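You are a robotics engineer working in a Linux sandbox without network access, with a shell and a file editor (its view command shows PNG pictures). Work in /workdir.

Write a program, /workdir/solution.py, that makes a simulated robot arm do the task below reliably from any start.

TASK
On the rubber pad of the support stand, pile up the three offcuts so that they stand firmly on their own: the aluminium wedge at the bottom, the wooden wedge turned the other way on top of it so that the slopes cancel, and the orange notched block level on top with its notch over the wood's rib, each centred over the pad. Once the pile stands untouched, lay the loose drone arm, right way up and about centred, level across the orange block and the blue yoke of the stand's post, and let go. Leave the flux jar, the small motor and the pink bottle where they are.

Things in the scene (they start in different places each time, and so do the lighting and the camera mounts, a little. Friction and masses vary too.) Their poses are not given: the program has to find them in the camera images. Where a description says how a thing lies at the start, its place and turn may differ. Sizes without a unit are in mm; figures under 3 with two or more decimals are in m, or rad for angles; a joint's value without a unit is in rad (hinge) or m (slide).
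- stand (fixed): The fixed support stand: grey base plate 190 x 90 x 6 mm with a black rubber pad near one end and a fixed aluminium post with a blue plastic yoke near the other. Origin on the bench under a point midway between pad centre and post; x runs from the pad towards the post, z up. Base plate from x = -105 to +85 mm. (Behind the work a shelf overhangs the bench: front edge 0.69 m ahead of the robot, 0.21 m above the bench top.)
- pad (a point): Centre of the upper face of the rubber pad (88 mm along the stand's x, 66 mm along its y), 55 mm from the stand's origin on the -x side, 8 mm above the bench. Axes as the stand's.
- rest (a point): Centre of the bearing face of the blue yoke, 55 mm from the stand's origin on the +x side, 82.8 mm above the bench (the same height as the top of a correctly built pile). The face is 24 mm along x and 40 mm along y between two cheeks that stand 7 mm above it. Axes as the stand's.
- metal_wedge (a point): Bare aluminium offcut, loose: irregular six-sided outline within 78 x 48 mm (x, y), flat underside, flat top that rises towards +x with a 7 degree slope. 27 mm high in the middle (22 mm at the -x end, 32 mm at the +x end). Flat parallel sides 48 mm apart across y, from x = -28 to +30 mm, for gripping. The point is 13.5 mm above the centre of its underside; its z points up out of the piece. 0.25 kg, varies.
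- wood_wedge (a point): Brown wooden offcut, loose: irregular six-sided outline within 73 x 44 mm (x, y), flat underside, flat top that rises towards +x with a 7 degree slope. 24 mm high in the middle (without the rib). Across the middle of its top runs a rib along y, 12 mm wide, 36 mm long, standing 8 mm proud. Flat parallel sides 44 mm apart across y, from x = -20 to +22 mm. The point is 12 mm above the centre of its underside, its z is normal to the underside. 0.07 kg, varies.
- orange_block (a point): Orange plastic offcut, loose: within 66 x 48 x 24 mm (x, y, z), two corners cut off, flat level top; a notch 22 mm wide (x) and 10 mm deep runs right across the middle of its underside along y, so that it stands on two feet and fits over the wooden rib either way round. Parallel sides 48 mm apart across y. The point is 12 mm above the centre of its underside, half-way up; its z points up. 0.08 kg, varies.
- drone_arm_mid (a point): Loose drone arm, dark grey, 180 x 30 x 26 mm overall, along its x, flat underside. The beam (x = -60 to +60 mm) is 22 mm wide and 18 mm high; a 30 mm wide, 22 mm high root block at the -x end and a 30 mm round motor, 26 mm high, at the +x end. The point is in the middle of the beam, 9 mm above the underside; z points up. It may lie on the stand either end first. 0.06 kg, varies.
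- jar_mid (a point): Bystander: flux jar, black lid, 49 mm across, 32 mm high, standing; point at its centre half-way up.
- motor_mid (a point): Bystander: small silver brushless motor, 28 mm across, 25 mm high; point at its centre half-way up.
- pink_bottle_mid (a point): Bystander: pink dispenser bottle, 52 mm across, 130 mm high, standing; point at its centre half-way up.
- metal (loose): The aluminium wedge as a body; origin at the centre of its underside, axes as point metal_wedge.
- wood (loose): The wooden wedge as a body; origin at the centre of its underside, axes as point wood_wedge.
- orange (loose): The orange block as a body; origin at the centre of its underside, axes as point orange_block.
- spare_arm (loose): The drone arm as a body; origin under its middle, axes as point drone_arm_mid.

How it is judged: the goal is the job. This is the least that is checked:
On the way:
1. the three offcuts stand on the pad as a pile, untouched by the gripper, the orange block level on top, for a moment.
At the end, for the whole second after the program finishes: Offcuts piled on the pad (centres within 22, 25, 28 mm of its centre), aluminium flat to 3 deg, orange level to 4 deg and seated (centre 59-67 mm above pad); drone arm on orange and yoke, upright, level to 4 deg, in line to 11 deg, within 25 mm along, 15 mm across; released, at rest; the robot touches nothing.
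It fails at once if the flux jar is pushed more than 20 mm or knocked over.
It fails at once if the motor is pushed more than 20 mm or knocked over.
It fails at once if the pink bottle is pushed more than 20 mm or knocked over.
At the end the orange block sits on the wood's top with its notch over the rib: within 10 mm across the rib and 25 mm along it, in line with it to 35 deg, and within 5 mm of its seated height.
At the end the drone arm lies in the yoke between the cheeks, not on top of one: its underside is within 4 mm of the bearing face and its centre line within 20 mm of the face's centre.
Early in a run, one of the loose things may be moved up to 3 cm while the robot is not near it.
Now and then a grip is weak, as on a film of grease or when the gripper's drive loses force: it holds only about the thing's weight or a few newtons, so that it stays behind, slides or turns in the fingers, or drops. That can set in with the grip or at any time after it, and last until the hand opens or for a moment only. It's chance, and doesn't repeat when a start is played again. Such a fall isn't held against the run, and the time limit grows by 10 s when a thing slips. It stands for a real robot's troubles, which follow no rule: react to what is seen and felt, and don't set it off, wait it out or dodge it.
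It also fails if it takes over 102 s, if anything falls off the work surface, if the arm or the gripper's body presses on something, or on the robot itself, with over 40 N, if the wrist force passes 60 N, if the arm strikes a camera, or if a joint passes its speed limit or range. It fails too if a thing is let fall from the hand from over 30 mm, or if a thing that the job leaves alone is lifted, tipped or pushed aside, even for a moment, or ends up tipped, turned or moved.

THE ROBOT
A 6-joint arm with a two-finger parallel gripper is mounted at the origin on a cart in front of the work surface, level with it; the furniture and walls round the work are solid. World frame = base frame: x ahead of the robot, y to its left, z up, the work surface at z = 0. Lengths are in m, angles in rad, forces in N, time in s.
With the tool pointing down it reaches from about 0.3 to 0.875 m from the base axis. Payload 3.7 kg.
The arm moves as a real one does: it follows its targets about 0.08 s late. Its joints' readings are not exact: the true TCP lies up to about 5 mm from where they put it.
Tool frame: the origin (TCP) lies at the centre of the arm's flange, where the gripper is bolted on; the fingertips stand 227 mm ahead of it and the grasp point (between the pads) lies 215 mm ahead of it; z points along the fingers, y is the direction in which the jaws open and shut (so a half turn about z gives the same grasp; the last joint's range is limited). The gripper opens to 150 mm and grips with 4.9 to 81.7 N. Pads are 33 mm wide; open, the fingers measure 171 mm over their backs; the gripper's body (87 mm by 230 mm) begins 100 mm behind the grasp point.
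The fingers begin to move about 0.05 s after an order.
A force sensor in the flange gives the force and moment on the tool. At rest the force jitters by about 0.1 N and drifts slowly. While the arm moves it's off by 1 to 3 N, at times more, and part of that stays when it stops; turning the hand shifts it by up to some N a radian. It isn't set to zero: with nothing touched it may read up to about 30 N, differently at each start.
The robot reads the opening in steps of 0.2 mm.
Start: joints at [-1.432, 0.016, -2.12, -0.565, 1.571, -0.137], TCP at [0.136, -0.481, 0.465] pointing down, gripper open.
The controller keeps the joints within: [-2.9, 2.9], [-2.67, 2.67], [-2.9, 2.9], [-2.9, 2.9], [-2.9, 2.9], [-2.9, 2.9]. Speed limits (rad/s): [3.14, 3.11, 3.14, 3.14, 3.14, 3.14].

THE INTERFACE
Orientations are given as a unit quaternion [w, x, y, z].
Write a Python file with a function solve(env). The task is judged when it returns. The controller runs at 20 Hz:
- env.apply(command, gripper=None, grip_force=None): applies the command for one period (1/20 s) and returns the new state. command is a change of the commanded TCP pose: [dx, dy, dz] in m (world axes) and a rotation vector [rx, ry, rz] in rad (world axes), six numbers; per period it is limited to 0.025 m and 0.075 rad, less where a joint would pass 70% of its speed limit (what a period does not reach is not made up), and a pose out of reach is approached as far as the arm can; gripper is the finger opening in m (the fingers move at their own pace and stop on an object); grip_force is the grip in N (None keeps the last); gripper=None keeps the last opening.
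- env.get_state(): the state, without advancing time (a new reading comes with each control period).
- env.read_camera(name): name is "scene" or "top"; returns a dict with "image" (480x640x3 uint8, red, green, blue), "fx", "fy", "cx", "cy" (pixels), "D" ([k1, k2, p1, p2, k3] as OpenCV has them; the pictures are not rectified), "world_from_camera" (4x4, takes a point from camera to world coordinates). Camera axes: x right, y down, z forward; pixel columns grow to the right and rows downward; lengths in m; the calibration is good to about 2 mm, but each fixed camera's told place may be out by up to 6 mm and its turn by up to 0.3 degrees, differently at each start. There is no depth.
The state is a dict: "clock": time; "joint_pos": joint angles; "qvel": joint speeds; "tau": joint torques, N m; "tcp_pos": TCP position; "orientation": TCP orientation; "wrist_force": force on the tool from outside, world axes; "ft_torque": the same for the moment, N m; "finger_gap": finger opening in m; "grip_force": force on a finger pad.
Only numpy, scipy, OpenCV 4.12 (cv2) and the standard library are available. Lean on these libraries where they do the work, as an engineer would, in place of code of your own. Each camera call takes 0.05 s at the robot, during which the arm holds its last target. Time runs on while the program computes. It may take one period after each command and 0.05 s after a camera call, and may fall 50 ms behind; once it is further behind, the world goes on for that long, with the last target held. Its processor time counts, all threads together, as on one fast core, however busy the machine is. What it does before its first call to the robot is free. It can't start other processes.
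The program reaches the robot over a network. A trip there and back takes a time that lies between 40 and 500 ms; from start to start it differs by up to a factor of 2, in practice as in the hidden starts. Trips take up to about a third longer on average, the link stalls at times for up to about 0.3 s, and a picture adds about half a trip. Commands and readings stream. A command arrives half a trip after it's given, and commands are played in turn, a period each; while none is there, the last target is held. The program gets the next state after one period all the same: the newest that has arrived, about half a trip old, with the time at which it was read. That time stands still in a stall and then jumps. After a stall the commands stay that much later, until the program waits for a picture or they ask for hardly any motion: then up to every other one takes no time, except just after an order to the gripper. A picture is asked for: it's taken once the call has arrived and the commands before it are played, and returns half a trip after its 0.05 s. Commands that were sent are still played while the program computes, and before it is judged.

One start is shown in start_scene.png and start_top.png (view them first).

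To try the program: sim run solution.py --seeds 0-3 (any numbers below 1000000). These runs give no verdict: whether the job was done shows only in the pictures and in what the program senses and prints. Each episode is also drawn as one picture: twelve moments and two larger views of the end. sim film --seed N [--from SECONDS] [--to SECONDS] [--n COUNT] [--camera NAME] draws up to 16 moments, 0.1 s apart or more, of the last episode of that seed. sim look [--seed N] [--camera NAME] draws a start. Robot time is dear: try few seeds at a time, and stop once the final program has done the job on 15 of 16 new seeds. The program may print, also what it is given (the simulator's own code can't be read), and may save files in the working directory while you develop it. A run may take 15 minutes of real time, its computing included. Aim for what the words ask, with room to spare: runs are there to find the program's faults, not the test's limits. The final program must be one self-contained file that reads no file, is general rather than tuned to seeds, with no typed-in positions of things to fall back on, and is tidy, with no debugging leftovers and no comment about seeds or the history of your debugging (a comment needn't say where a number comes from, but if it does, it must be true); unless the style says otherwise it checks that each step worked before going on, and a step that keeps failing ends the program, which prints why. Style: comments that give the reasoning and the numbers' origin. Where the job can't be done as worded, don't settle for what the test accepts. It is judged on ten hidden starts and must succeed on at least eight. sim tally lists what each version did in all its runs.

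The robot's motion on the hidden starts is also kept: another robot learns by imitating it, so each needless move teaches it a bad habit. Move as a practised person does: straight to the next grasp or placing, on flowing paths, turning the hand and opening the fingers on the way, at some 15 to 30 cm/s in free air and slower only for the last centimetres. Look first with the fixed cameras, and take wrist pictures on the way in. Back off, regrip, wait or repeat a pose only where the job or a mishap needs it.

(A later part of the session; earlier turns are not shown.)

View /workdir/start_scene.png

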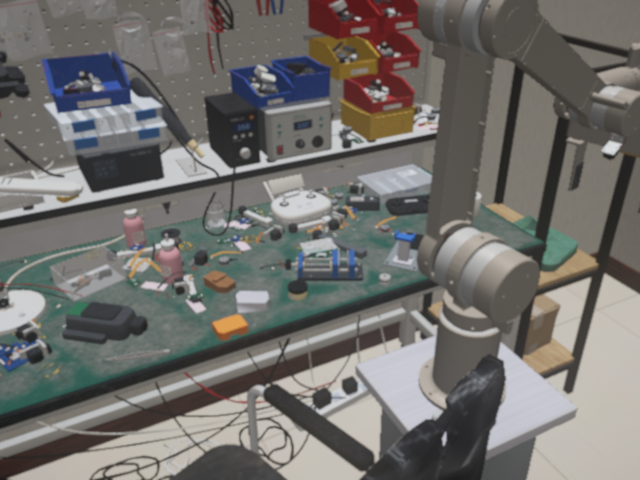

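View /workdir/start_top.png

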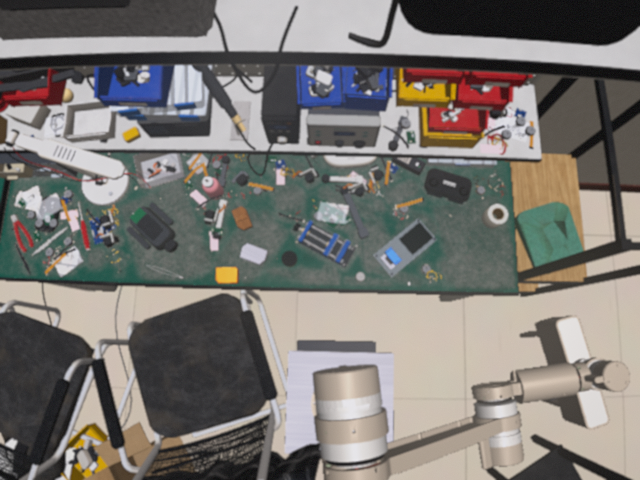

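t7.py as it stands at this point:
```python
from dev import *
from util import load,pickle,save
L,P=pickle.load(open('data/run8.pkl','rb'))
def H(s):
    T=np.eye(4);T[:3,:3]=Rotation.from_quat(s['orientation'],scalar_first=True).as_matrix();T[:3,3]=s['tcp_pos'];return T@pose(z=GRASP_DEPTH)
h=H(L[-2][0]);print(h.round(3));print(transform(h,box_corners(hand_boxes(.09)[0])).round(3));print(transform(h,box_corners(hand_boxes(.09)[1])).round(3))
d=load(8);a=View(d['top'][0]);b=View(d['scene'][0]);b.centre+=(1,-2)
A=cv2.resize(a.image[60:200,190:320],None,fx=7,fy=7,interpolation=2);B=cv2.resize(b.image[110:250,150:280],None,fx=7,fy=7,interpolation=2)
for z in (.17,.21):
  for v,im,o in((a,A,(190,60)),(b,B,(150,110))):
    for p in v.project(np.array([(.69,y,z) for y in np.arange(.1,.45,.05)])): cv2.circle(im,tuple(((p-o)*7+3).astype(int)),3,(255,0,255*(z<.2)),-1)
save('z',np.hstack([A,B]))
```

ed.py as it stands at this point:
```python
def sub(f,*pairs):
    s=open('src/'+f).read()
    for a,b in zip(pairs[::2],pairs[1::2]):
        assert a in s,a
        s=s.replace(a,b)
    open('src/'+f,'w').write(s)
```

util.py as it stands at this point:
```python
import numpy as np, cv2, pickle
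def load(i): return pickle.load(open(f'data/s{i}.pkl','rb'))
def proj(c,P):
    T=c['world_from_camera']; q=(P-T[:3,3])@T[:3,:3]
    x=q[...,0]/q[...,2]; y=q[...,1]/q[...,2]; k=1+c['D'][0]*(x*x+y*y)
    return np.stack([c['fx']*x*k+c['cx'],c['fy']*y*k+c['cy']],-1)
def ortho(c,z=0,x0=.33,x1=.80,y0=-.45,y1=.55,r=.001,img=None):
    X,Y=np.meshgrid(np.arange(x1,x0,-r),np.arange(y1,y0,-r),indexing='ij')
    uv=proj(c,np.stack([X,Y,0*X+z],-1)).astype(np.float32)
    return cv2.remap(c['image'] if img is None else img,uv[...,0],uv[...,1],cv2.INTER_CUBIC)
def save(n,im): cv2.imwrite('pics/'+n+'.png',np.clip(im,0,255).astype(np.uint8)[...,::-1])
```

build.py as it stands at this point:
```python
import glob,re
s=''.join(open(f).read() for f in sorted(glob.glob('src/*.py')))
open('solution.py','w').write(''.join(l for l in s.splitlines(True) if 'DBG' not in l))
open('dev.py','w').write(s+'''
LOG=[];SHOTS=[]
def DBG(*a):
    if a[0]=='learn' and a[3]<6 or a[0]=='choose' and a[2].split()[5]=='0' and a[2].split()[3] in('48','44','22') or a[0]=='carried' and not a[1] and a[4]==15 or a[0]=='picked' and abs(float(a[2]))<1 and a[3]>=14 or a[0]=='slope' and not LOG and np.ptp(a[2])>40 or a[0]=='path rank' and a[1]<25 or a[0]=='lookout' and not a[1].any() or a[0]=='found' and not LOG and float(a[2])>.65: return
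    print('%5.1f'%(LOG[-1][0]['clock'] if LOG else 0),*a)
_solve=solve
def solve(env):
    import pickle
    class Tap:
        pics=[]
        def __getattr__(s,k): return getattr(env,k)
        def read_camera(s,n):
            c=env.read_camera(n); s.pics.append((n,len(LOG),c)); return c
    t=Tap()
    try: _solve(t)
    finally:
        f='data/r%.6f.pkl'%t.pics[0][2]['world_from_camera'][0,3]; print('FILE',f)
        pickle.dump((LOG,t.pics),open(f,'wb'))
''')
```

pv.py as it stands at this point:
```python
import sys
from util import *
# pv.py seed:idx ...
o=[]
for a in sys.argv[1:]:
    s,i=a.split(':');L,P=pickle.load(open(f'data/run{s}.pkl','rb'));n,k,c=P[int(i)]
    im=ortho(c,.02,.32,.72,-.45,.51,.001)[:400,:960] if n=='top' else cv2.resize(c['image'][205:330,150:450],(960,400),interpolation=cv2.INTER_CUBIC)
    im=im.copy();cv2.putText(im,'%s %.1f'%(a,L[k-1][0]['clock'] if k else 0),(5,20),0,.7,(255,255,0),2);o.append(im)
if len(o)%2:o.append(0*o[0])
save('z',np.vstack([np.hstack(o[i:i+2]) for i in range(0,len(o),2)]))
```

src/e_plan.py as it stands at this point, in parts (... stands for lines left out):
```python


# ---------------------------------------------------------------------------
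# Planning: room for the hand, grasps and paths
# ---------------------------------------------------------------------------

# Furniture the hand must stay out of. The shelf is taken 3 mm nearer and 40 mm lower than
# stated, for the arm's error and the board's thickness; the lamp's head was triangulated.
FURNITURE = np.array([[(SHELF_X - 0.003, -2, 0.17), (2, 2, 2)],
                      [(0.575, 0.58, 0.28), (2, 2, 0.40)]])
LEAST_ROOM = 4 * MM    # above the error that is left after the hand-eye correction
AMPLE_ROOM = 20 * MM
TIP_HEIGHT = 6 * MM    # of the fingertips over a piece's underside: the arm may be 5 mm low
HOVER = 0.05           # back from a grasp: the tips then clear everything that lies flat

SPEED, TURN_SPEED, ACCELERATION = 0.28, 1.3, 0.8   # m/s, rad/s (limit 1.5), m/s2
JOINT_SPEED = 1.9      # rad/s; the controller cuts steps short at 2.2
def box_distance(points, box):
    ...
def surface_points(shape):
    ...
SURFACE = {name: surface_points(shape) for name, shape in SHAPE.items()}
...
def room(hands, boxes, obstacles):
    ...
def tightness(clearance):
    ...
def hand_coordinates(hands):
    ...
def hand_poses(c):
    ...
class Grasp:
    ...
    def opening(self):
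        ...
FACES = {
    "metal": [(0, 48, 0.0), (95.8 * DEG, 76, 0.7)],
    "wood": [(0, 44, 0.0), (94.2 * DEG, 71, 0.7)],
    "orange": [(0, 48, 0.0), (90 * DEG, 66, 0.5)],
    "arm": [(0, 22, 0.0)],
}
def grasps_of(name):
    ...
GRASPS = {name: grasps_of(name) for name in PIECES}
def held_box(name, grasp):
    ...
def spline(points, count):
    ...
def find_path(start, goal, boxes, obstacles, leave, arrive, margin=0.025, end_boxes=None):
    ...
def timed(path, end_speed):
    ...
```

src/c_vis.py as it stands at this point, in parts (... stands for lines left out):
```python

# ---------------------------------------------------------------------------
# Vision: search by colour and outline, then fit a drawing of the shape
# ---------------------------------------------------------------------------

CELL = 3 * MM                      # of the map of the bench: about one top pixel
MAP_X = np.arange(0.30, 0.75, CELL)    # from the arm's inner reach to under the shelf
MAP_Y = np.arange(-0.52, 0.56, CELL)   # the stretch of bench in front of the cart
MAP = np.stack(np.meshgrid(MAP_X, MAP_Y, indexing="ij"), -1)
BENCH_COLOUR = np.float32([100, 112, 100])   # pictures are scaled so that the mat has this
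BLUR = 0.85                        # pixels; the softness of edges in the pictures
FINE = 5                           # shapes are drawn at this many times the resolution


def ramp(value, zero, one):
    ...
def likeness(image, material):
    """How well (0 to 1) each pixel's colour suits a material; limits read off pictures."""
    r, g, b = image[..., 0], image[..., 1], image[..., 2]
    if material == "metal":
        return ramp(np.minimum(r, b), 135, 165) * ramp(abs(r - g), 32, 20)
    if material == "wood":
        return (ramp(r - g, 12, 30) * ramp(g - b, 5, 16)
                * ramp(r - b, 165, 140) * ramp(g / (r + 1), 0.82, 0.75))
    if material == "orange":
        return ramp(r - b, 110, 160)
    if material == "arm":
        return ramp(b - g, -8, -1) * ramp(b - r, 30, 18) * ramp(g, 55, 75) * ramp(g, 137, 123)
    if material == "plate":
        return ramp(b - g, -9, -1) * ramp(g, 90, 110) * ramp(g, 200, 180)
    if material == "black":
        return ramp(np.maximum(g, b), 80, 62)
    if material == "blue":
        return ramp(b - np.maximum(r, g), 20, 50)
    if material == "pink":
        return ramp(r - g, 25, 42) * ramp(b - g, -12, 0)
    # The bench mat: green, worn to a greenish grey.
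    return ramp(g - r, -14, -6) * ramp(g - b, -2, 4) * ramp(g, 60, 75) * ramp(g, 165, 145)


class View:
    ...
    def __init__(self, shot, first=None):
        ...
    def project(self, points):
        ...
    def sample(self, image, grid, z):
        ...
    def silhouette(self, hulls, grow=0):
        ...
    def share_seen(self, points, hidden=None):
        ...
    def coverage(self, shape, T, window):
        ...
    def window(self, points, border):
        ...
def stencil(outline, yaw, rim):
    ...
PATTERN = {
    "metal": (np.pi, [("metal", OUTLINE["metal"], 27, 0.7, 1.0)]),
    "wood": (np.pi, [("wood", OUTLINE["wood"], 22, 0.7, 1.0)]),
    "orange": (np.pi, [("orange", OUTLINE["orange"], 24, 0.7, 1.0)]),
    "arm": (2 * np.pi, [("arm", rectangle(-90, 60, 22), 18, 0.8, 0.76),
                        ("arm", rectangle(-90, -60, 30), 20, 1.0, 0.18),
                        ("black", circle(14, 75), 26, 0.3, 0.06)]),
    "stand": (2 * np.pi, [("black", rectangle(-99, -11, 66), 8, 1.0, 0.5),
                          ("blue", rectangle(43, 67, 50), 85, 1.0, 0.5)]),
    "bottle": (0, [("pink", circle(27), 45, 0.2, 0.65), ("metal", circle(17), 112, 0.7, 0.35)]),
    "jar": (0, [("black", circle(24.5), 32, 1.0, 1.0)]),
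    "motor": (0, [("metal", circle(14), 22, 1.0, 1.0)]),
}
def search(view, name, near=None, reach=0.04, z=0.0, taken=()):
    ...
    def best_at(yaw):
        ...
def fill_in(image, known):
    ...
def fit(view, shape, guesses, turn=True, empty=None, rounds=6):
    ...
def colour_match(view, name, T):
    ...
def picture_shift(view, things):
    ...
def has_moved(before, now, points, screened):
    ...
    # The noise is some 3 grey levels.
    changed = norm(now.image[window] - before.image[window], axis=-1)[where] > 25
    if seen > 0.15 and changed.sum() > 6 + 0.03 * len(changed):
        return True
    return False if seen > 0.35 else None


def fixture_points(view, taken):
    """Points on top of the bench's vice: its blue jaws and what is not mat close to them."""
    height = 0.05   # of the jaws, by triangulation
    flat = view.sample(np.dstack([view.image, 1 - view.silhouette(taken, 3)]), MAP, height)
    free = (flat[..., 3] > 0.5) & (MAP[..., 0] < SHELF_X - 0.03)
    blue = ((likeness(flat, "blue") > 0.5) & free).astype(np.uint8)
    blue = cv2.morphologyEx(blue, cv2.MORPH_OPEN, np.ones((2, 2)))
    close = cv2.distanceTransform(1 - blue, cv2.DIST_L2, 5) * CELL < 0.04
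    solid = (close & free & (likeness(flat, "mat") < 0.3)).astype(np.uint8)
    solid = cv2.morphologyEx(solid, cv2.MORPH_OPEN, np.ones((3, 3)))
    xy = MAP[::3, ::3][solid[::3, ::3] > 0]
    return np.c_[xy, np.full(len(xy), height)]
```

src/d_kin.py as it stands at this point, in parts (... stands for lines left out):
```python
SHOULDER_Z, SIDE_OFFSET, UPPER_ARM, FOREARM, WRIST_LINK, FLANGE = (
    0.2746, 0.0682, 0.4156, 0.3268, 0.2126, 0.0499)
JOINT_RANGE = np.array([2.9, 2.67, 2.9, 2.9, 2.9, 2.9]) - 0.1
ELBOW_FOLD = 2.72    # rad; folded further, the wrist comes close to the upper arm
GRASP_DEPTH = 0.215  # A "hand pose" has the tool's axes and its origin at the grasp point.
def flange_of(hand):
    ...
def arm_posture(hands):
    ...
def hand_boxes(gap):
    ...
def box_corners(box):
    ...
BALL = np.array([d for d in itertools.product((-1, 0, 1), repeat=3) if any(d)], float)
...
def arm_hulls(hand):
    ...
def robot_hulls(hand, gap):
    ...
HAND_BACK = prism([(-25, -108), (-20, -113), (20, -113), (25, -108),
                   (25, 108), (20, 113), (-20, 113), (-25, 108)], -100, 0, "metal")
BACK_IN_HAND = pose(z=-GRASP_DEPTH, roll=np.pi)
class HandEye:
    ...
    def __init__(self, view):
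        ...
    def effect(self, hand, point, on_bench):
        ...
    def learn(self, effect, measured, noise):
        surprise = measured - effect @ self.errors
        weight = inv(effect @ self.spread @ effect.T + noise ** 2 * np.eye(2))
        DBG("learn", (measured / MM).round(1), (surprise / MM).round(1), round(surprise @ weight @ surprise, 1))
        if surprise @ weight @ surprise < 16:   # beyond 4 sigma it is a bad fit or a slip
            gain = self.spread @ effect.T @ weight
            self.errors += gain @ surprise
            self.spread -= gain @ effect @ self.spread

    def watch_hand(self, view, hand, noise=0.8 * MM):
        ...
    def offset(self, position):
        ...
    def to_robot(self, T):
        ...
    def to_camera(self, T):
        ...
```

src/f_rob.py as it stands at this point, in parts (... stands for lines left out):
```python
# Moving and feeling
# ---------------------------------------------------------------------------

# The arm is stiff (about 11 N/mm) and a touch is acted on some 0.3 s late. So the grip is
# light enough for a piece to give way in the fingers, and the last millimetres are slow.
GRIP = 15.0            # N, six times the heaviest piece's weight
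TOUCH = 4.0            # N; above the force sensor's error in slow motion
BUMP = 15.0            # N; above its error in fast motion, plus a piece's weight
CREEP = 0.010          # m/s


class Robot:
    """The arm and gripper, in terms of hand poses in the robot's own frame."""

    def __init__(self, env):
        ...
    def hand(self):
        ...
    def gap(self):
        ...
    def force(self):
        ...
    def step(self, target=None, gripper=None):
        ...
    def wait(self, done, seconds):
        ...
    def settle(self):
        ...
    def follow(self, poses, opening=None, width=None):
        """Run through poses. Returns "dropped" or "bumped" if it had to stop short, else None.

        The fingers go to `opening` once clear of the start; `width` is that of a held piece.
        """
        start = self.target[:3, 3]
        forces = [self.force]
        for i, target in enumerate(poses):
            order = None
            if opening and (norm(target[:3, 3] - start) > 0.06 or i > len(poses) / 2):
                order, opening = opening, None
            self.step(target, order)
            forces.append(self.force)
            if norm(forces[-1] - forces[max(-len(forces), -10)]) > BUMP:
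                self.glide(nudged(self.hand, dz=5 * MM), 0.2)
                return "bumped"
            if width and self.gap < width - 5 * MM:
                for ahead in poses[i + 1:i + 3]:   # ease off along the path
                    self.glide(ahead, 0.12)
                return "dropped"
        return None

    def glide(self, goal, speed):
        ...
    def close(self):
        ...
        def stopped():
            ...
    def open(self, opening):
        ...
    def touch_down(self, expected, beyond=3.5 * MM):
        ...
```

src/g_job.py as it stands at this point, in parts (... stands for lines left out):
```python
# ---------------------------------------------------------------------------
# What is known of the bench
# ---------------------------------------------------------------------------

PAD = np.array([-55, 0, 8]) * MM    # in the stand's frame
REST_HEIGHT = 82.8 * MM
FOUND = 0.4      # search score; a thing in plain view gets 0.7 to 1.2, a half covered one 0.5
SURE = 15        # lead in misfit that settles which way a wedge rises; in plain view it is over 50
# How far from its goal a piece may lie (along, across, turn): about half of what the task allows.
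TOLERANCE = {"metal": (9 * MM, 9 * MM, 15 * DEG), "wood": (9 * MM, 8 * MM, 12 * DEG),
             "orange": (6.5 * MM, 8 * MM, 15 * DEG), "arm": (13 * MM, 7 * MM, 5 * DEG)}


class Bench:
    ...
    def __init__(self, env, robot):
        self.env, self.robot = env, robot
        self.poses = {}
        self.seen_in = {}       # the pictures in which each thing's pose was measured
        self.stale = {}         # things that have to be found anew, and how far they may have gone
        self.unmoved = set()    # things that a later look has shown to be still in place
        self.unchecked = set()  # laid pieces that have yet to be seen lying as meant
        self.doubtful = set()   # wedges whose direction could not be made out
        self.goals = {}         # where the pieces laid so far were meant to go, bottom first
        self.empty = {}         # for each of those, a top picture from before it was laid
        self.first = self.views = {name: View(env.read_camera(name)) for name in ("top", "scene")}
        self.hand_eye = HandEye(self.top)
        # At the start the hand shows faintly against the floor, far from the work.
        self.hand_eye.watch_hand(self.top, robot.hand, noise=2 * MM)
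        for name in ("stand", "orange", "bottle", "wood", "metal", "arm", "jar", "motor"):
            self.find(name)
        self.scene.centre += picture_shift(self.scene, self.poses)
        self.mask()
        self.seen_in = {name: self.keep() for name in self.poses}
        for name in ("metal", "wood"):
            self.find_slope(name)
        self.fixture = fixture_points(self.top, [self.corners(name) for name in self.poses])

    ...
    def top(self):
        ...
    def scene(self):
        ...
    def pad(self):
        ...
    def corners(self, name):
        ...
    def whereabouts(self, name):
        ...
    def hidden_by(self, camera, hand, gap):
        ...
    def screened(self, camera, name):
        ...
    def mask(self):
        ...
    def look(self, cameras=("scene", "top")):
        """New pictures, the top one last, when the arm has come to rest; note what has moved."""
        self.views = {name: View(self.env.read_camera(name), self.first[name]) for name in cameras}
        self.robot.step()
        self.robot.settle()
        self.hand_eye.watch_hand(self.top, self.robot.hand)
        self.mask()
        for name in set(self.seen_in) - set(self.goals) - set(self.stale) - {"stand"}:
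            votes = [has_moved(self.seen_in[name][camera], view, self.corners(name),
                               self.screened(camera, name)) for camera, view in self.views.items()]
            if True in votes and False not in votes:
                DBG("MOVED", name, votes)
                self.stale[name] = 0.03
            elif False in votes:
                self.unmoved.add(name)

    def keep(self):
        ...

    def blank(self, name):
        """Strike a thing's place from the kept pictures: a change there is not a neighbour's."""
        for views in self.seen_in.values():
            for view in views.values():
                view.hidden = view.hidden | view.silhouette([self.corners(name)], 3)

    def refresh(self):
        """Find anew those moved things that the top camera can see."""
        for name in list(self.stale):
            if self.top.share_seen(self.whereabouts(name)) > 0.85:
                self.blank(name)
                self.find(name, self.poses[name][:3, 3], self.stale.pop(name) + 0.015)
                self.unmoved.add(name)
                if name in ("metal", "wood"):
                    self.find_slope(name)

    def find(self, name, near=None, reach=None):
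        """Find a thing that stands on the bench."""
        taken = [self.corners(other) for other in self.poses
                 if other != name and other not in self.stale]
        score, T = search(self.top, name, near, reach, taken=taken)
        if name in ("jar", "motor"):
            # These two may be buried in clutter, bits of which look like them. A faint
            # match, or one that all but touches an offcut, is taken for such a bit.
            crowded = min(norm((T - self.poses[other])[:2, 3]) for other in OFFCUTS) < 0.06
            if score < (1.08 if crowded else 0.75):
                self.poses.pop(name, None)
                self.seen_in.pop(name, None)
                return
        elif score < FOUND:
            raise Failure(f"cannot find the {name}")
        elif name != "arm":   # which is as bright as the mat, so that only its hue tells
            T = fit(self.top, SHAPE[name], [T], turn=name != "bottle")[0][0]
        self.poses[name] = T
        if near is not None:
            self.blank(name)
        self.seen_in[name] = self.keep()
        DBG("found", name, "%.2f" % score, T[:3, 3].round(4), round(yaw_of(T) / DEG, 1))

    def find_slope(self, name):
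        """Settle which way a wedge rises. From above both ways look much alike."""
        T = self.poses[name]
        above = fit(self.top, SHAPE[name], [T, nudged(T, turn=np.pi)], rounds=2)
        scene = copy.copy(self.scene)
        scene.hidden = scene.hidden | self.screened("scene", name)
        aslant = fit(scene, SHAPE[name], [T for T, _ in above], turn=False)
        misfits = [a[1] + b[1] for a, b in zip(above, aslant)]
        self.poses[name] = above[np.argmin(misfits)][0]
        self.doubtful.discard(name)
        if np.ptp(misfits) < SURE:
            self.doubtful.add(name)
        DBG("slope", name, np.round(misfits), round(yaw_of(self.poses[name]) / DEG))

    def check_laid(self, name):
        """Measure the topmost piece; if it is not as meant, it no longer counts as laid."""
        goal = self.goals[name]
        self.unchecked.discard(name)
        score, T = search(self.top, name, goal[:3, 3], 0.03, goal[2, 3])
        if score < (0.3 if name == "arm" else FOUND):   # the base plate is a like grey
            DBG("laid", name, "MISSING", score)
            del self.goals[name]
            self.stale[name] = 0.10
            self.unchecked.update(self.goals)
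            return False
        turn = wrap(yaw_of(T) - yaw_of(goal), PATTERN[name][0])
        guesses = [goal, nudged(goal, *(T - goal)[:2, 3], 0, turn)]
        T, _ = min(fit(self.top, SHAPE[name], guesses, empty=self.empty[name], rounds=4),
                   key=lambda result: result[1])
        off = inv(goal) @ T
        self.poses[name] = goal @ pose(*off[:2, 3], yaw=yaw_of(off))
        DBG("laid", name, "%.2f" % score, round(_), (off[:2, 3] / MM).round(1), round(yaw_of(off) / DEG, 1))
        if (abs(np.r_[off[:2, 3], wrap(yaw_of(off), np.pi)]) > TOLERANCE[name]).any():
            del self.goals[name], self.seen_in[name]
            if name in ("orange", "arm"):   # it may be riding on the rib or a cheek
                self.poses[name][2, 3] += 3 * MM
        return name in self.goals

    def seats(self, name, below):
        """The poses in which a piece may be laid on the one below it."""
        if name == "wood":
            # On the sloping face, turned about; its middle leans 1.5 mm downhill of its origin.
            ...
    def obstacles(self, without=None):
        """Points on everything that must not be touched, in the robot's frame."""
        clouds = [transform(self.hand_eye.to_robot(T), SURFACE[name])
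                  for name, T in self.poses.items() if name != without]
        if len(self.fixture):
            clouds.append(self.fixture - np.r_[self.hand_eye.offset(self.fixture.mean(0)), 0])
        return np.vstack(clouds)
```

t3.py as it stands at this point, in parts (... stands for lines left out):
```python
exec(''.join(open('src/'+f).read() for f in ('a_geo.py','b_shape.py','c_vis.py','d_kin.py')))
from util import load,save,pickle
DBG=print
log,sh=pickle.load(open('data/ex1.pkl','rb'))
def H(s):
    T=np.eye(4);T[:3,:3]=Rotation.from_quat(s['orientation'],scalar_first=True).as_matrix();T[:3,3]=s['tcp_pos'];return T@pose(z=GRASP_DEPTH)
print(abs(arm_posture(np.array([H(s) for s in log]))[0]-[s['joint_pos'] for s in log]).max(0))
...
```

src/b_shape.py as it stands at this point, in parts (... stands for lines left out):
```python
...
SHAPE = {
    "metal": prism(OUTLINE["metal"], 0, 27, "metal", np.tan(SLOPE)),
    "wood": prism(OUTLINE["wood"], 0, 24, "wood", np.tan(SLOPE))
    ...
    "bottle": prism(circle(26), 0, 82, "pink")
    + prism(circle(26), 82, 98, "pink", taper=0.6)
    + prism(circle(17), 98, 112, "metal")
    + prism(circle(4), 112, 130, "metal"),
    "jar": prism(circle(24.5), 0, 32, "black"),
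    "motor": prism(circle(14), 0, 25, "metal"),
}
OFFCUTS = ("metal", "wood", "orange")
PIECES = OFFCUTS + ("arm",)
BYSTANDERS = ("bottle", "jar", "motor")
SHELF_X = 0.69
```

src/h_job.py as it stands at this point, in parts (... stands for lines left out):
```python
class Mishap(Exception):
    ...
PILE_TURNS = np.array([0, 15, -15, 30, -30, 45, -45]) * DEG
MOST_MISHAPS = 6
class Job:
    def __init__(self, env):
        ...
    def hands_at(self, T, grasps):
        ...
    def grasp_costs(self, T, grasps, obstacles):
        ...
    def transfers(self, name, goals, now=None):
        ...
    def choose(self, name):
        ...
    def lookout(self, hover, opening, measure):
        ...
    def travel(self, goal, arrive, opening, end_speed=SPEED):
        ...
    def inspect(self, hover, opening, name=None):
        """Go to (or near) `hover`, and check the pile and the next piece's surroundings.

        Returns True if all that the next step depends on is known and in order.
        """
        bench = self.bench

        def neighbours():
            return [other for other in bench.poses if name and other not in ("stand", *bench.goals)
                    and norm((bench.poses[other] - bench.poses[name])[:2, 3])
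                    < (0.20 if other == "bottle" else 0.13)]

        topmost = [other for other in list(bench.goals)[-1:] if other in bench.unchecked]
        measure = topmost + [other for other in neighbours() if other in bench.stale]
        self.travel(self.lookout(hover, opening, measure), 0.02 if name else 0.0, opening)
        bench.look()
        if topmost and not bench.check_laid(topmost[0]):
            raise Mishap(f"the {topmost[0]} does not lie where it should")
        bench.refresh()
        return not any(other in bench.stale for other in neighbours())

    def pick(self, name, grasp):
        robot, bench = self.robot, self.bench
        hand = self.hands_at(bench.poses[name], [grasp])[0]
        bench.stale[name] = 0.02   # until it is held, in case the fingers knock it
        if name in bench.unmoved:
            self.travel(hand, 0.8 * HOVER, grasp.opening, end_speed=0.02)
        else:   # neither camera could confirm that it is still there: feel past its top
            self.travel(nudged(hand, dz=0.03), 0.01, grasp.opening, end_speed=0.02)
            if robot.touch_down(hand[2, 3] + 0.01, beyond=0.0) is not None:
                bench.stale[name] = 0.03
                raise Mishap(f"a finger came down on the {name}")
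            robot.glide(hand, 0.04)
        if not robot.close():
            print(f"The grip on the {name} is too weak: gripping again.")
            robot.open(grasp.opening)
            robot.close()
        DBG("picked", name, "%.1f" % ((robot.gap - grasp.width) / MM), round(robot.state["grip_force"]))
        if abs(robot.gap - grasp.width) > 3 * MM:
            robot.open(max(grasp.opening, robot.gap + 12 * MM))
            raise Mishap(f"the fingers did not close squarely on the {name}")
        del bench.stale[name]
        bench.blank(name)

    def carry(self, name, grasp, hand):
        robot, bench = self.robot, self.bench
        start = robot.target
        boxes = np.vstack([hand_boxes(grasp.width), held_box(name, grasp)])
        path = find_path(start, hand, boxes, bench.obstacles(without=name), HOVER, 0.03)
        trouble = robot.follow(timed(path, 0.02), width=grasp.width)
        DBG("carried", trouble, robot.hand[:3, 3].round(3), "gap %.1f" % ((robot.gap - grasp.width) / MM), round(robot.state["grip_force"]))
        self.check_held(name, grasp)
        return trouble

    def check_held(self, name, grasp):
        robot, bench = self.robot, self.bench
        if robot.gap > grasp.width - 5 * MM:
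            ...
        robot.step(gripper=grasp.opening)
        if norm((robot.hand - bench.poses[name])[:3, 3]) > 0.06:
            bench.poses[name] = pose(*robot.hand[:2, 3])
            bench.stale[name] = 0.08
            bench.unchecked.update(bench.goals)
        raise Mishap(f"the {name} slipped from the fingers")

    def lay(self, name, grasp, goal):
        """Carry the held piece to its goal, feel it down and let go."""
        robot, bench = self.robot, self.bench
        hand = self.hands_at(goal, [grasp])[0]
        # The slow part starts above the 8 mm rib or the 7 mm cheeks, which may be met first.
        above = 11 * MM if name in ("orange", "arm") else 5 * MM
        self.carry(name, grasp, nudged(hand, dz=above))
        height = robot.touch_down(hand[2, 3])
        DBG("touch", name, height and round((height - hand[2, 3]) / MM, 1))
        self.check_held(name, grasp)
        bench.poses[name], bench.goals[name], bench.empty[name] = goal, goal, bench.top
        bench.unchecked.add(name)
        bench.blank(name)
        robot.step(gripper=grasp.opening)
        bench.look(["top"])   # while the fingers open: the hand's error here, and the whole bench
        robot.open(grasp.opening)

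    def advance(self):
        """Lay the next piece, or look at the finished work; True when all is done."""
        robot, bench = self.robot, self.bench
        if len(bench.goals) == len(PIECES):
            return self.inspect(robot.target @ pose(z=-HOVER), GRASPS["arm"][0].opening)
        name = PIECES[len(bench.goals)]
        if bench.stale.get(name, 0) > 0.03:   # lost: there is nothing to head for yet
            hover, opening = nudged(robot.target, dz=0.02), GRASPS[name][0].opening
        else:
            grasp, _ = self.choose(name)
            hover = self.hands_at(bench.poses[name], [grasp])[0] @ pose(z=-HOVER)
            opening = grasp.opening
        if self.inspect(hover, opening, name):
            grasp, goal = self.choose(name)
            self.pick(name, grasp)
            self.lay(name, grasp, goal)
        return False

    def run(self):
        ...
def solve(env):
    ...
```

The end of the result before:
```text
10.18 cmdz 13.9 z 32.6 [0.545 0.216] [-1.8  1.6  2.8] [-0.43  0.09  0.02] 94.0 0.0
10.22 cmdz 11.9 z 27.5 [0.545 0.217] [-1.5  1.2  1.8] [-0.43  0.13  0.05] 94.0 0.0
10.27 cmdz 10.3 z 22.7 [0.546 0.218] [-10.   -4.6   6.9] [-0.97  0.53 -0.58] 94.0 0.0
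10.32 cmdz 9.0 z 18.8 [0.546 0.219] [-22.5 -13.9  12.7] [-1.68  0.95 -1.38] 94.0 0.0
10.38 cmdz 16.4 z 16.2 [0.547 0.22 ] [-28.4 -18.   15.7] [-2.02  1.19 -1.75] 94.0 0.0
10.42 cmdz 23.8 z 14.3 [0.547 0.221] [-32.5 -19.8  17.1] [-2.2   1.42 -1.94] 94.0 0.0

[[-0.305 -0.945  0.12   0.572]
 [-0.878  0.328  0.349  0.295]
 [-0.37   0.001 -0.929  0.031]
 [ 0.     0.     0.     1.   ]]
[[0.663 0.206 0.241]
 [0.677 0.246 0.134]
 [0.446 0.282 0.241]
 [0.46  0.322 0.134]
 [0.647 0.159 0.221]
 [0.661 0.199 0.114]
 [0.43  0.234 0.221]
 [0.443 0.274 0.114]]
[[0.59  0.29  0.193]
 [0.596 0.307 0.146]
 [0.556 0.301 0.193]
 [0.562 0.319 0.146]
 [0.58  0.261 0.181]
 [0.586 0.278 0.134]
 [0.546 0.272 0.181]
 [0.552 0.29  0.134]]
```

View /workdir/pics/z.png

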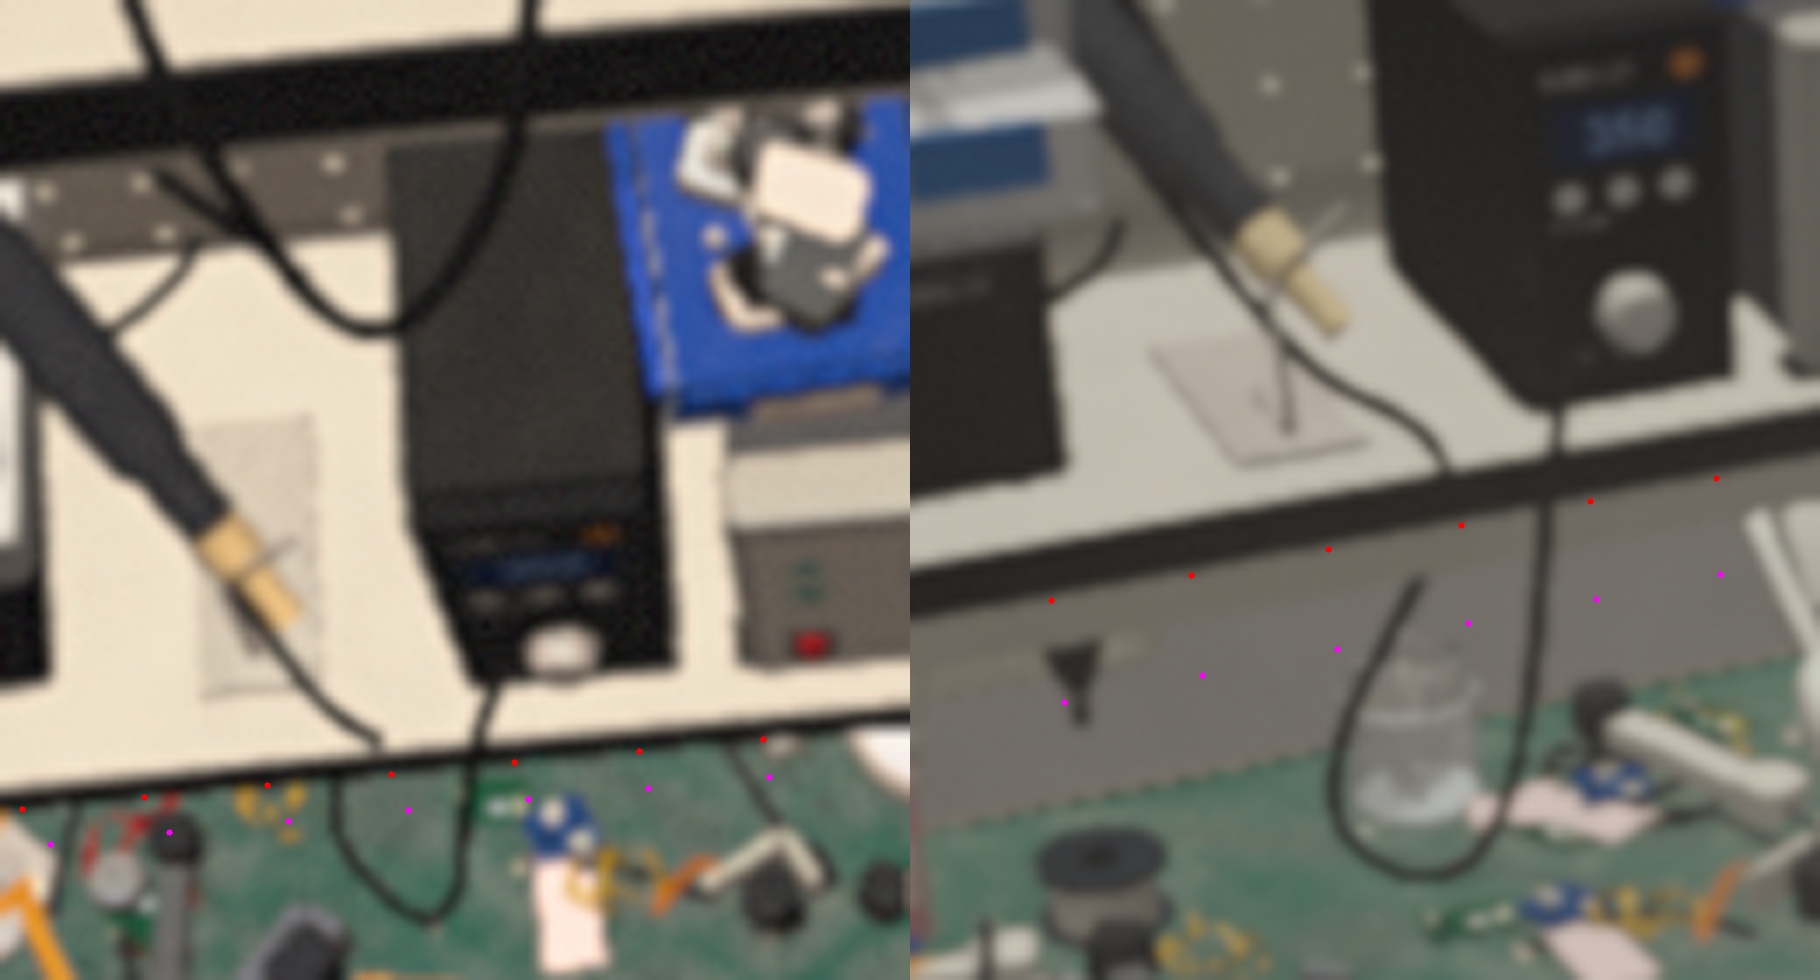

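```bash
cd /workdir; cat >> t7.py <<'E'
print('--')
from scipy.optimize import least_squares
tp=(np.array([(492,690),(478,740),(472,770),(468,800),(465,835),(462,870),(448,908),(428,920),(390,900),(350,855),(337,810),(336,780)])-3)/7+(190,60)
sp=(np.array([(1558,410),(1550,500),(1535,650),(1520,780),(1490,850),(1430,880),(1370,862),(1335,800),(1350,710),(1385,640),(1420,580)])-(913,3))/7+(150,110)
he=HandEye(a);he.watch_hand(a,H(d['state']),.002)
for n,k,c in P[2:]:
    if n=='top': he.watch_hand(View(c,a),H(L[k+1][0]))
print(he.offset(np.array([.66,.25,.1])))
for i,p in enumerate(tp):
    q=sp[:6] if i<7 else sp[4:]
    S=np.vstack([np.linspace(u,v,40) for u,v in zip(q,q[1:])]);best=[]
    for z in np.arange(0,.28,.004):
        X=np.r_[least_squares(lambda X:a.project(np.r_[X,z])-p,[.6,.2]).x,z];best.append((norm(S-b.project(X),axis=1).min().round(1),tuple(X.round(3))))
    print(np.array(min(best)[1]),min(best)[0])
# closest passes of the body to the lead in past runs
pts=np.array([(.672,.222,z) for z in np.arange(.06,.22,.02)])
for s in range(1,19):
    L,_=pickle.load(open(f'data/run{s}.pkl','rb'));h=np.array([H(x[0]) for x in L]);loc=(pts-h[:,None,:3,3])@h[:,:3,:3];print(s,box_distance(loc,hand_boxes(.05)[0]).min().round(3),end='; ')
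E
python3 t7.py | sed -n '/^--/,$p'
```

```text
--
[ 0.0025291  -0.00321882]
[0.709 0.204 0.24 ] 0.1
[0.786 0.24  0.012] 0.0
[0.688 0.217 0.212] 0.1
[0.682 0.222 0.196] 0.2
[0.679 0.228 0.164] 0.1
[0.678 0.235 0.128] 0.1
[0.671 0.246 0.1  ] 0.0
[0.674 0.258 0.08 ] 0.4
[0.689 0.276 0.068] 0.2
[0.709 0.292 0.076] 0.4
[0.692 0.279 0.172] 0.1
[0.722 0.286 0.132] 0.1
1 0.004; 2 0.033; 3 0.001; 4 0.01; 5 0.074; 6 0.113; 7 0.037; 8 0.003; 9 0.053; 10 0.012; 11 0.061; 12 0.035; 13 0.047; 14 0.058; 15 0.031; 16 0.043; 17 0.056; 18 0.06;
```

```bash
cd /workdir; export OMP_NUM_THREADS=1 OPENBLAS_NUM_THREADS=1; python3 - <<'E'
from ed import sub
s=open('src/e_plan.py').read()
a=s.index('# Furniture the hand');b=s.index('LEAST_ROOM =')
s=s[:a]+'''# Fixed furniture the hand must stay out of: the shelf as stated, with a few mm for the arm's
# error, and the lamp's head and the soldering iron's lead, triangulated from the two cameras.
FURNITURE = np.array([[(SHELF_X - 0.003, -2, 0.205), (2, 2, 2)],
                      [(0.575, 0.58, 0.28), (2, 2, 0.40)]])
LEAD = np.array([(680, 220, 212), (673, 226, 190), (670, 238, 128), (664, 249, 100),
                 (666, 261, 80), (681, 279, 68), (702, 295, 76), (715, 290, 132)]) * MM
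LEAD_POINTS = np.linspace(LEAD[:-1], LEAD[1:], 5, endpoint=False).reshape(-1, 3)
'''+s[b:]
open('src/e_plan.py','w').write(s)
s=open('src/c_vis.py').read()
s=s[:s.index('def fixture_points')]+'''def follow_shift(before, now, points, screened):
    """(dx, dy) by which a thing has slid between two pictures, or None if that is unclear."""
    reach = 15   # pixels, about 35 mm
    rows, columns = now.window(points, reach + 3)
    inner = np.s_[reach:-reach, reach:-reach]
    own = (now.silhouette([points], 1) & ~(before.hidden | screened))[rows, columns][inner]
    v, u = np.nonzero(own)
    if len(v) < 100:
        return None
    was = before.image[rows, columns][inner][v, u]
    dv, du = np.mgrid[:2 * reach + 1, :2 * reach + 1][..., None]
    seen = (now.hidden | screened)[rows, columns][v + dv, u + du] == 0
    error = np.minimum(norm(now.image[rows, columns][v + dv, u + du] - was, axis=-1), 60)
    count = seen.sum(-1)
    error = np.where(count > 0.6 * len(v), (error * seen).sum(-1) / np.maximum(count, 1), 60)
    DBG("follow", error.min().round(1), (error < error.min() + 4).sum())
    # A good match has one narrow, deep minimum; a thing that has also turned gives none.
    valley = np.maximum(error.min() + 4 - error, 0)
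    if error.min() > 20 or np.count_nonzero(valley) > 8:
        return None
    shift = np.array([np.average(d[..., 0], weights=valley) for d in (du, dv)]) - reach
    middle = points.mean(0)
    per_metre = (now.project(middle + np.eye(3)[:2] * MM) - now.project(middle)) / MM
    return np.linalg.solve(per_metre.T, shift)


def fixture_points(view, taken):
    """Points on top of the bulky clutter: the vice with its blue jaws, and large dark things."""
    height = 0.05   # of the vice's jaws, by triangulation
    flat = view.sample(np.dstack([view.image, 1 - view.silhouette(taken, 3)]), MAP, height)
    free = (flat[..., 3] > 0.5) & (MAP[..., 0] < SHELF_X - 0.03)

    def at_least(mask, size):
        """The parts of a mask in which a square of this size fits."""
        square = np.ones((round(size / CELL),) * 2)
        return cv2.morphologyEx((mask & free).astype(np.uint8), cv2.MORPH_OPEN, square)

    cores = at_least(likeness(flat, "blue") > 0.5, 0.009) | at_least(flat[..., :3].max(-1) < 95, 0.045)
    close = cv2.distanceTransform(1 - cores, cv2.DIST_L2, 5) * CELL < 0.04
    solid = at_least(close & (likeness(flat, "mat") < 0.3), 0.009)
    xy = MAP[::3, ::3][solid[::3, ::3] > 0]
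    return np.c_[xy, np.full(len(xy), height)]
'''
s=s.replace("np.arange(-0.52, 0.56, CELL)","np.arange(-0.50, 0.62, CELL)").replace('''    if material == "plate":
        return ramp(b - g, -9, -1) * ramp(g, 90, 110)''','''    if material == "plate":
        return ramp(b - g, -9, -1) * ramp(g, 115, 130)''')
open('src/c_vis.py','w').write(s)
sub('d_kin.py','noise ** 2 * np.eye(2)','noise ** 2 * np.eye(len(effect))')
sub('f_rob.py','BUMP = 15.0','BUMP = 12.0','self.glide(nudged(self.hand, dz=5 * MM), 0.2)','self.glide(self.hand @ pose(z=-0.012), 0.45)')
s=open('src/g_job.py').read()
a=s.index('    def refresh');b=s.index('    def find(')
s=s[:a]+'''    def refresh(self):
        """Find anew those moved things that the cameras can see."""
        for name, strayed in {**dict.fromkeys(self.rough, 0.0), **self.stale}.items():
            before = self.poses[name]
            if self.top.share_seen(self.whereabouts(name)) > 0.88:
                if strayed > NUDGE and "scene" not in self.views:
                    continue
                self.blank(name)
                self.find(name, before[:3, 3], strayed + 0.015)
                if strayed > NUDGE:
                    self.find_fallen(name)
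                elif name in WEDGES:   # a nudge cannot have turned it about
                    turn = yaw_of(self.poses[name]) - yaw_of(before)
                    self.poses[name] = nudged(self.poses[name], turn=wrap(turn, np.pi) - turn)
                self.rough.discard(name)
            elif not (name in self.stale and strayed <= NUDGE and self.track(name)):
                continue
            self.stale.pop(name, None)
            if strayed <= NUDGE:
                self.confirmed.add(name)

    def track(self, name):
        """Follow an offcut that the arm hides from above in the scene camera; True if it can."""
        if name not in OFFCUTS or "scene" not in self.views.keys() & self.seen_in.get(name, {}):
            return False
        shift = follow_shift(self.seen_in[name]["scene"], self.scene, self.corners(name),
                             self.screened("scene", name))
        if shift is None:
            return False
        self.blank(name)
        self.note(name, nudged(self.poses[name], *shift))
        self.rough.add(name)
        DBG("tracked", name, self.poses[name][:2, 3].round(4))
        return True

    def note(self, name, T):
        """Record a thing's pose, with the pictures to compare later ones with."""
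        self.poses[name] = T
        self.blank(name)
        self.seen_in[name] = self.keep()

'''+s[b:]
a=s.index('    def find_slope');b=s.index('    def check_laid')
s=s[:a]+'''    def likeliest(self, name, guesses):
        """The guess that fits both cameras best, refined, and its lead in misfit over the next."""
        above = fit(self.top, SHAPE[name], guesses, rounds=2)
        scene = copy.copy(self.scene)
        scene.hidden = scene.hidden | self.screened("scene", name)
        aslant = fit(scene, SHAPE[name], [T for T, _ in above], turn=False)
        misfits = np.array([a[1] + b[1] for a, b in zip(above, aslant)])
        DBG("slope", name, np.round(misfits), round(yaw_of(above[misfits.argmin()][0]) / DEG))
        return above[misfits.argmin()][0], np.sort(misfits)[1] - misfits.min()

    def find_slope(self, name):
        """Settle which way a wedge rises. From above both ways look much alike."""
        T = self.poses[name]
        T, lead = self.likeliest(name, [T, nudged(T, turn=np.pi)])
        if lead >= self.slope_lead.get(name, 0):
            self.poses[name], self.slope_lead[name] = T, lead

    def find_fallen(self, name):
        """Work out on what, and which way up, a dropped piece has come to lie."""
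        self.confirmed.discard(name)
        T = self.poses[name]
        on_plate = transform(inv(self.poses["stand"]), self.corners(name))[:, :2] - (-0.01, 0)
        heights = [7 * MM if (abs(on_plate.mean(0)) < (0.095, 0.045)).all() else 0.0]
        if (norm(self.fixture[:, :2] - T[:2, 3], axis=1) < 0.025).any():
            heights = np.arange(0, 0.056, 0.005)
        # The top camera gives a line of sight; the scene camera tells how far along it.
        sight = self.top.T[:3, 3] - T[:3, 3]
        T = max((nudged(T, *(sight * z / sight[2])) for z in heights),
                key=lambda T: colour_match(self.scene, name, T))
        if name in OFFCUTS:
            middle = pose(z=corners_of(SHAPE[name])[:, 2].mean())
            half_width = corners_of(SHAPE[name])[:, 1].max()
            rests = [np.eye(4), middle @ pose(roll=np.pi) @ inv(middle)] + [
                pose(z=half_width, roll=roll) @ inv(middle) for roll in (np.pi / 2, -np.pi / 2)]
            T, _ = self.likeliest(name, [T @ pose(yaw=yaw) @ rest
                                         for rest in rests for yaw in (0, np.pi)])
            if T[2, 2] < 0.5:
                raise Failure(f"the {name} has fallen on its side or back, and I cannot right it")
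        self.poses[name] = T
        if name in WEDGES:
            self.slope_lead[name] = 0
            self.find_slope(name)

'''+s[b:]
open('src/g_job.py','w').write(s)
sub('b_shape.py','OFFCUTS = ("metal", "wood", "orange")','WEDGES = ("metal", "wood")\nOFFCUTS = WEDGES + ("orange",)','BYSTANDERS = ("bottle", "jar", "motor")\n','')
sub('g_job.py','''        self.unmoved = set()    # things that a later look has shown to be still in place
''','''        self.rough = set()      # things whose pose comes from the scene camera only
        self.confirmed = set()  # things that a later look has shown to be where they are thought
''','self.unmoved','self.confirmed',
'''        self.unchecked = set()  # laid pieces that have yet to be seen lying as meant
''','''        self.unchecked = set()  # laid pieces that have yet to be seen lying as meant
        self.released = {}      # (pose, jaws' axis) in the robot's frame of a piece just let go
''',
'''        self.doubtful = set()   # wedges whose direction could not be made out''','''        self.slope_lead = {}    # how clearly each wedge's direction was made out''',
'''SURE = 15        # lead in misfit that settles which way a wedge rises; in plain view it is over 50''','''SURE = 40        # lead in misfit that settles which way a wedge rises; in plain view it is over 60
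NUDGE = 0.03     # how far a thing may be moved early in a run''','self.stale[name] = 0.03','self.stale[name] = NUDGE',
'for name in ("metal", "wood"):','for name in WEDGES:',
'''        self.poses[name] = T
        if near is not None:
            self.blank(name)
        self.seen_in[name] = self.keep()
''','''        self.note(name, T)
''','''        if name in ("jar", "motor"):''','''        if score < 0.6 and near is not None and name in PIECES:   # it may have rolled further
            score, T = search(self.top, name, taken=taken)
        if name in ("jar", "motor"):''',
'''                               self.screened(camera, name)) for camera, view in self.views.items()]''','''                               self.screened(camera, name))
                     for camera, view in self.views.items() if camera in self.seen_in[name]]''',
'''                self.confirmed.add(name)

    def keep''','''                self.confirmed.add(name)
        self.refresh()

    def keep''',
'''                self.poses[name][2, 3] += 3 * MM
''','''                self.poses[name][2, 3] += 3 * MM
        elif released:
            # The jaws centred the piece, so along their axis it marks where the hand was.
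            held, jaws = released
            effect = self.hand_eye.effect(pose(*held[:3, 3], roll=np.pi), held[:3, 3], True)
            self.hand_eye.learn(jaws[None, :2] @ effect, jaws[None, :2] @ (T - held)[:2, 3], MM)
''','''        self.unchecked.discard(name)
''','''        self.unchecked.discard(name)
        released = self.released.pop(name, None)
''','''        return np.vstack(clouds)''','''        return np.vstack(clouds + [LEAD_POINTS])''')
sub('h_job.py','bench.unmoved','bench.confirmed','''        bench.refresh()
''','''        if name in WEDGES and name not in bench.stale and bench.slope_lead[name] < SURE:
            bench.find_slope(name)   # what hid it at first may have gone by now
''','bench.stale[name] = 0.03','bench.stale[name] = NUDGE','bench.stale.get(name, 0) > 0.03','bench.stale.get(name, 0) > NUDGE',
'''        del bench.stale[name]
''','''        del bench.stale[name]
        bench.rough.discard(name)
''','''        self.check_held(name, grasp)
        bench.poses[name], bench.goals''','''        self.check_held(name, grasp)
        if name in ("orange", "arm") and height and height > hand[2, 3] + 5.5 * MM:
            self.feel_for_seat(hand, height, goal[:3, 0 if name == "orange" else 1])
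        elif height and abs(height - hand[2, 3]) < 2 * MM:   # so it has not slid in the fingers
            bench.released[name] = (hand @ inv(grasp.hand), hand[:3, 1])
        bench.poses[name], bench.goals''','''    def lay(self''','''    def feel_for_seat(self, hand, height, across):
        """The piece has stopped high, as on the rib or a cheek: try a little to either side.

        If it is no lower there, it has only slid down in the fingers, and goes to the middle.
        """
        robot = self.robot
        for shift in (6 * MM, -6 * MM, 0.0):
            robot.glide(nudged(robot.target, dz=4 * MM), 0.03)
            robot.glide(nudged(hand, *(shift * across[:2]), robot.target[2, 3] - hand[2, 3]), 0.04)
            robot.settle()
            now = robot.touch_down(hand[2, 3])
            DBG("feel", shift, now and now - hand[2, 3])
            if now is None or now < height - 4 * MM:
                return

    def lay(self''',
'''        above = 11 * MM if name in ("orange", "arm") else 5 * MM
''','''        above = 11 * MM if name in ("orange", "arm") else 7 * MM
''')
E
cat > t8.py <<'E'
import dev,time,sys
from dev import *
from util import load,save,ortho
from multiprocessing import Pool
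cv2.setNumThreads(1)
class Env:
    def __init__(s,i): s.d=load(i)
    def get_state(s): return s.d['state']
    def read_camera(s,n): return s.d[n][0]
def one(s):
  rng=np.random.default_rng(s);out=[];res=[]
  dev.DBG=lambda *a: out.append(' '.join(map(str,a))) if a[0] in('choose',) else 0
  j=Job(Env(s));b=j.bench;r=j.robot;P0=dict(b.poses);T0=r.target
  im=ortho(load(s)['top'][0],.05,.3,.75,-.5,.62,.0018).copy()
  for x,y,_ in b.fixture: im[int((.75-x)/.0018),int((.62-y)/.0018)]=(255,0,0)
  for k in range(10):
    b.poses=dict(P0);r.target=T0;op=.15
    for n in OFFCUTS: b.poses[n]=nudged(b.poses[n],turn=rng.uniform(-3.2,3.2)*(k>0))
    for _ in range(50):
        m=PIECES[rng.integers(4)];a=rng.uniform(0,6.3);d=rng.uniform(.015,.03);T=nudged(b.poses[m],d*np.cos(a),d*np.sin(a))
        if norm(transform(T,SURFACE[m])[:,None,:2]-b.obstacles(m)[:,:2],axis=-1).min()>.012: b.poses[m]=T;break
    try:
      for i,n in enumerate(PIECES):
        g,goal=j.choose(n);h=j.hands_at(b.poses[n],[g])[0]
        lo=j.lookout(h@pose(z=-HOVER),g.opening,[PIECES[i-1]] if i else [])
        find_path(r.target,lo,hand_boxes(op),b.obstacles(),HOVER*(i>0),.02,end_boxes=hand_boxes(g.opening));op=g.opening
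        find_path(lo,h,hand_boxes(g.opening),b.obstacles(),0,.04)
        e=j.hands_at(goal,[g])[0]
        p=find_path(h,nudged(e,dz=.01),np.vstack([hand_boxes(g.width),held_box(n,g)]),b.obstacles(n),HOVER,.03)
        r.target=e;b.poses[n]=goal
    except Failure as e:
        import traceback
        ob=b.obstacles(n);G=GRASPS[n];c=np.array([room(j.hands_at(b.poses[n],[g]),hand_boxes(g.opening),ob)[0] for g in G]);i=c.min(1).argmax()
        res.append(f"{s}.{k} {n} moved={m} {e} L{traceback.extract_tb(e.__traceback__)[0].lineno} at {b.poses[n][:2,3].round(3)} yaw {yaw_of(b.poses[n])/DEG:.0f} bottle {b.poses['bottle'][:2,3].round(2)} best {(c[i]*1e3).round()} | {out[-1]}")
  return res,im
with Pool(4) as p: R=p.map(one,range(30))
for r,_ in R: [print(x) for x in r]
o=[R[i][1] for i in (0,1,4,5,6,8,13,14,25)];save('z',np.vstack([np.hstack(o[i:i+3]) for i in (0,3,6)]))
E
python3 build.py; time python3 t8.py
```

View /workdir/pics/z.png

```text
13.9 wood moved=arm no room for the hand to take the wood L24 at [0.633 0.241] yaw 85 bottle [0.6  0.37] best [  1.  78. 129.  60.  49.  49.] | choose wood cost inf w 44 lean 0 pile 180
14.1 orange moved=arm no clear path for the hand L29 at [0.389 0.199] yaw -7 bottle [ 0.37 -0.1 ] best [ 84.  69. 185.  61.  54. 217.] | choose orange cost 0.92 w 48 lean 12 pile -180
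27.5 wood moved=metal no room for the hand to take the wood L24 at [0.589 0.382] yaw 80 bottle [0.62 0.46] best [ 41.  99. 142.  63.   1.  40.] | choose wood cost inf w 44 lean 0 pile -180
29.0 metal moved=orange no clear path for the hand L26 at [0.571 0.392] yaw 166 bottle [0.54 0.32] best [ 10.  71. 118.  12.  87.  64.] | choose metal cost 9.91 w 48 lean 38 pile 30

real	1m8.596s
user	3m54.531s
sys	0m1.795s
```

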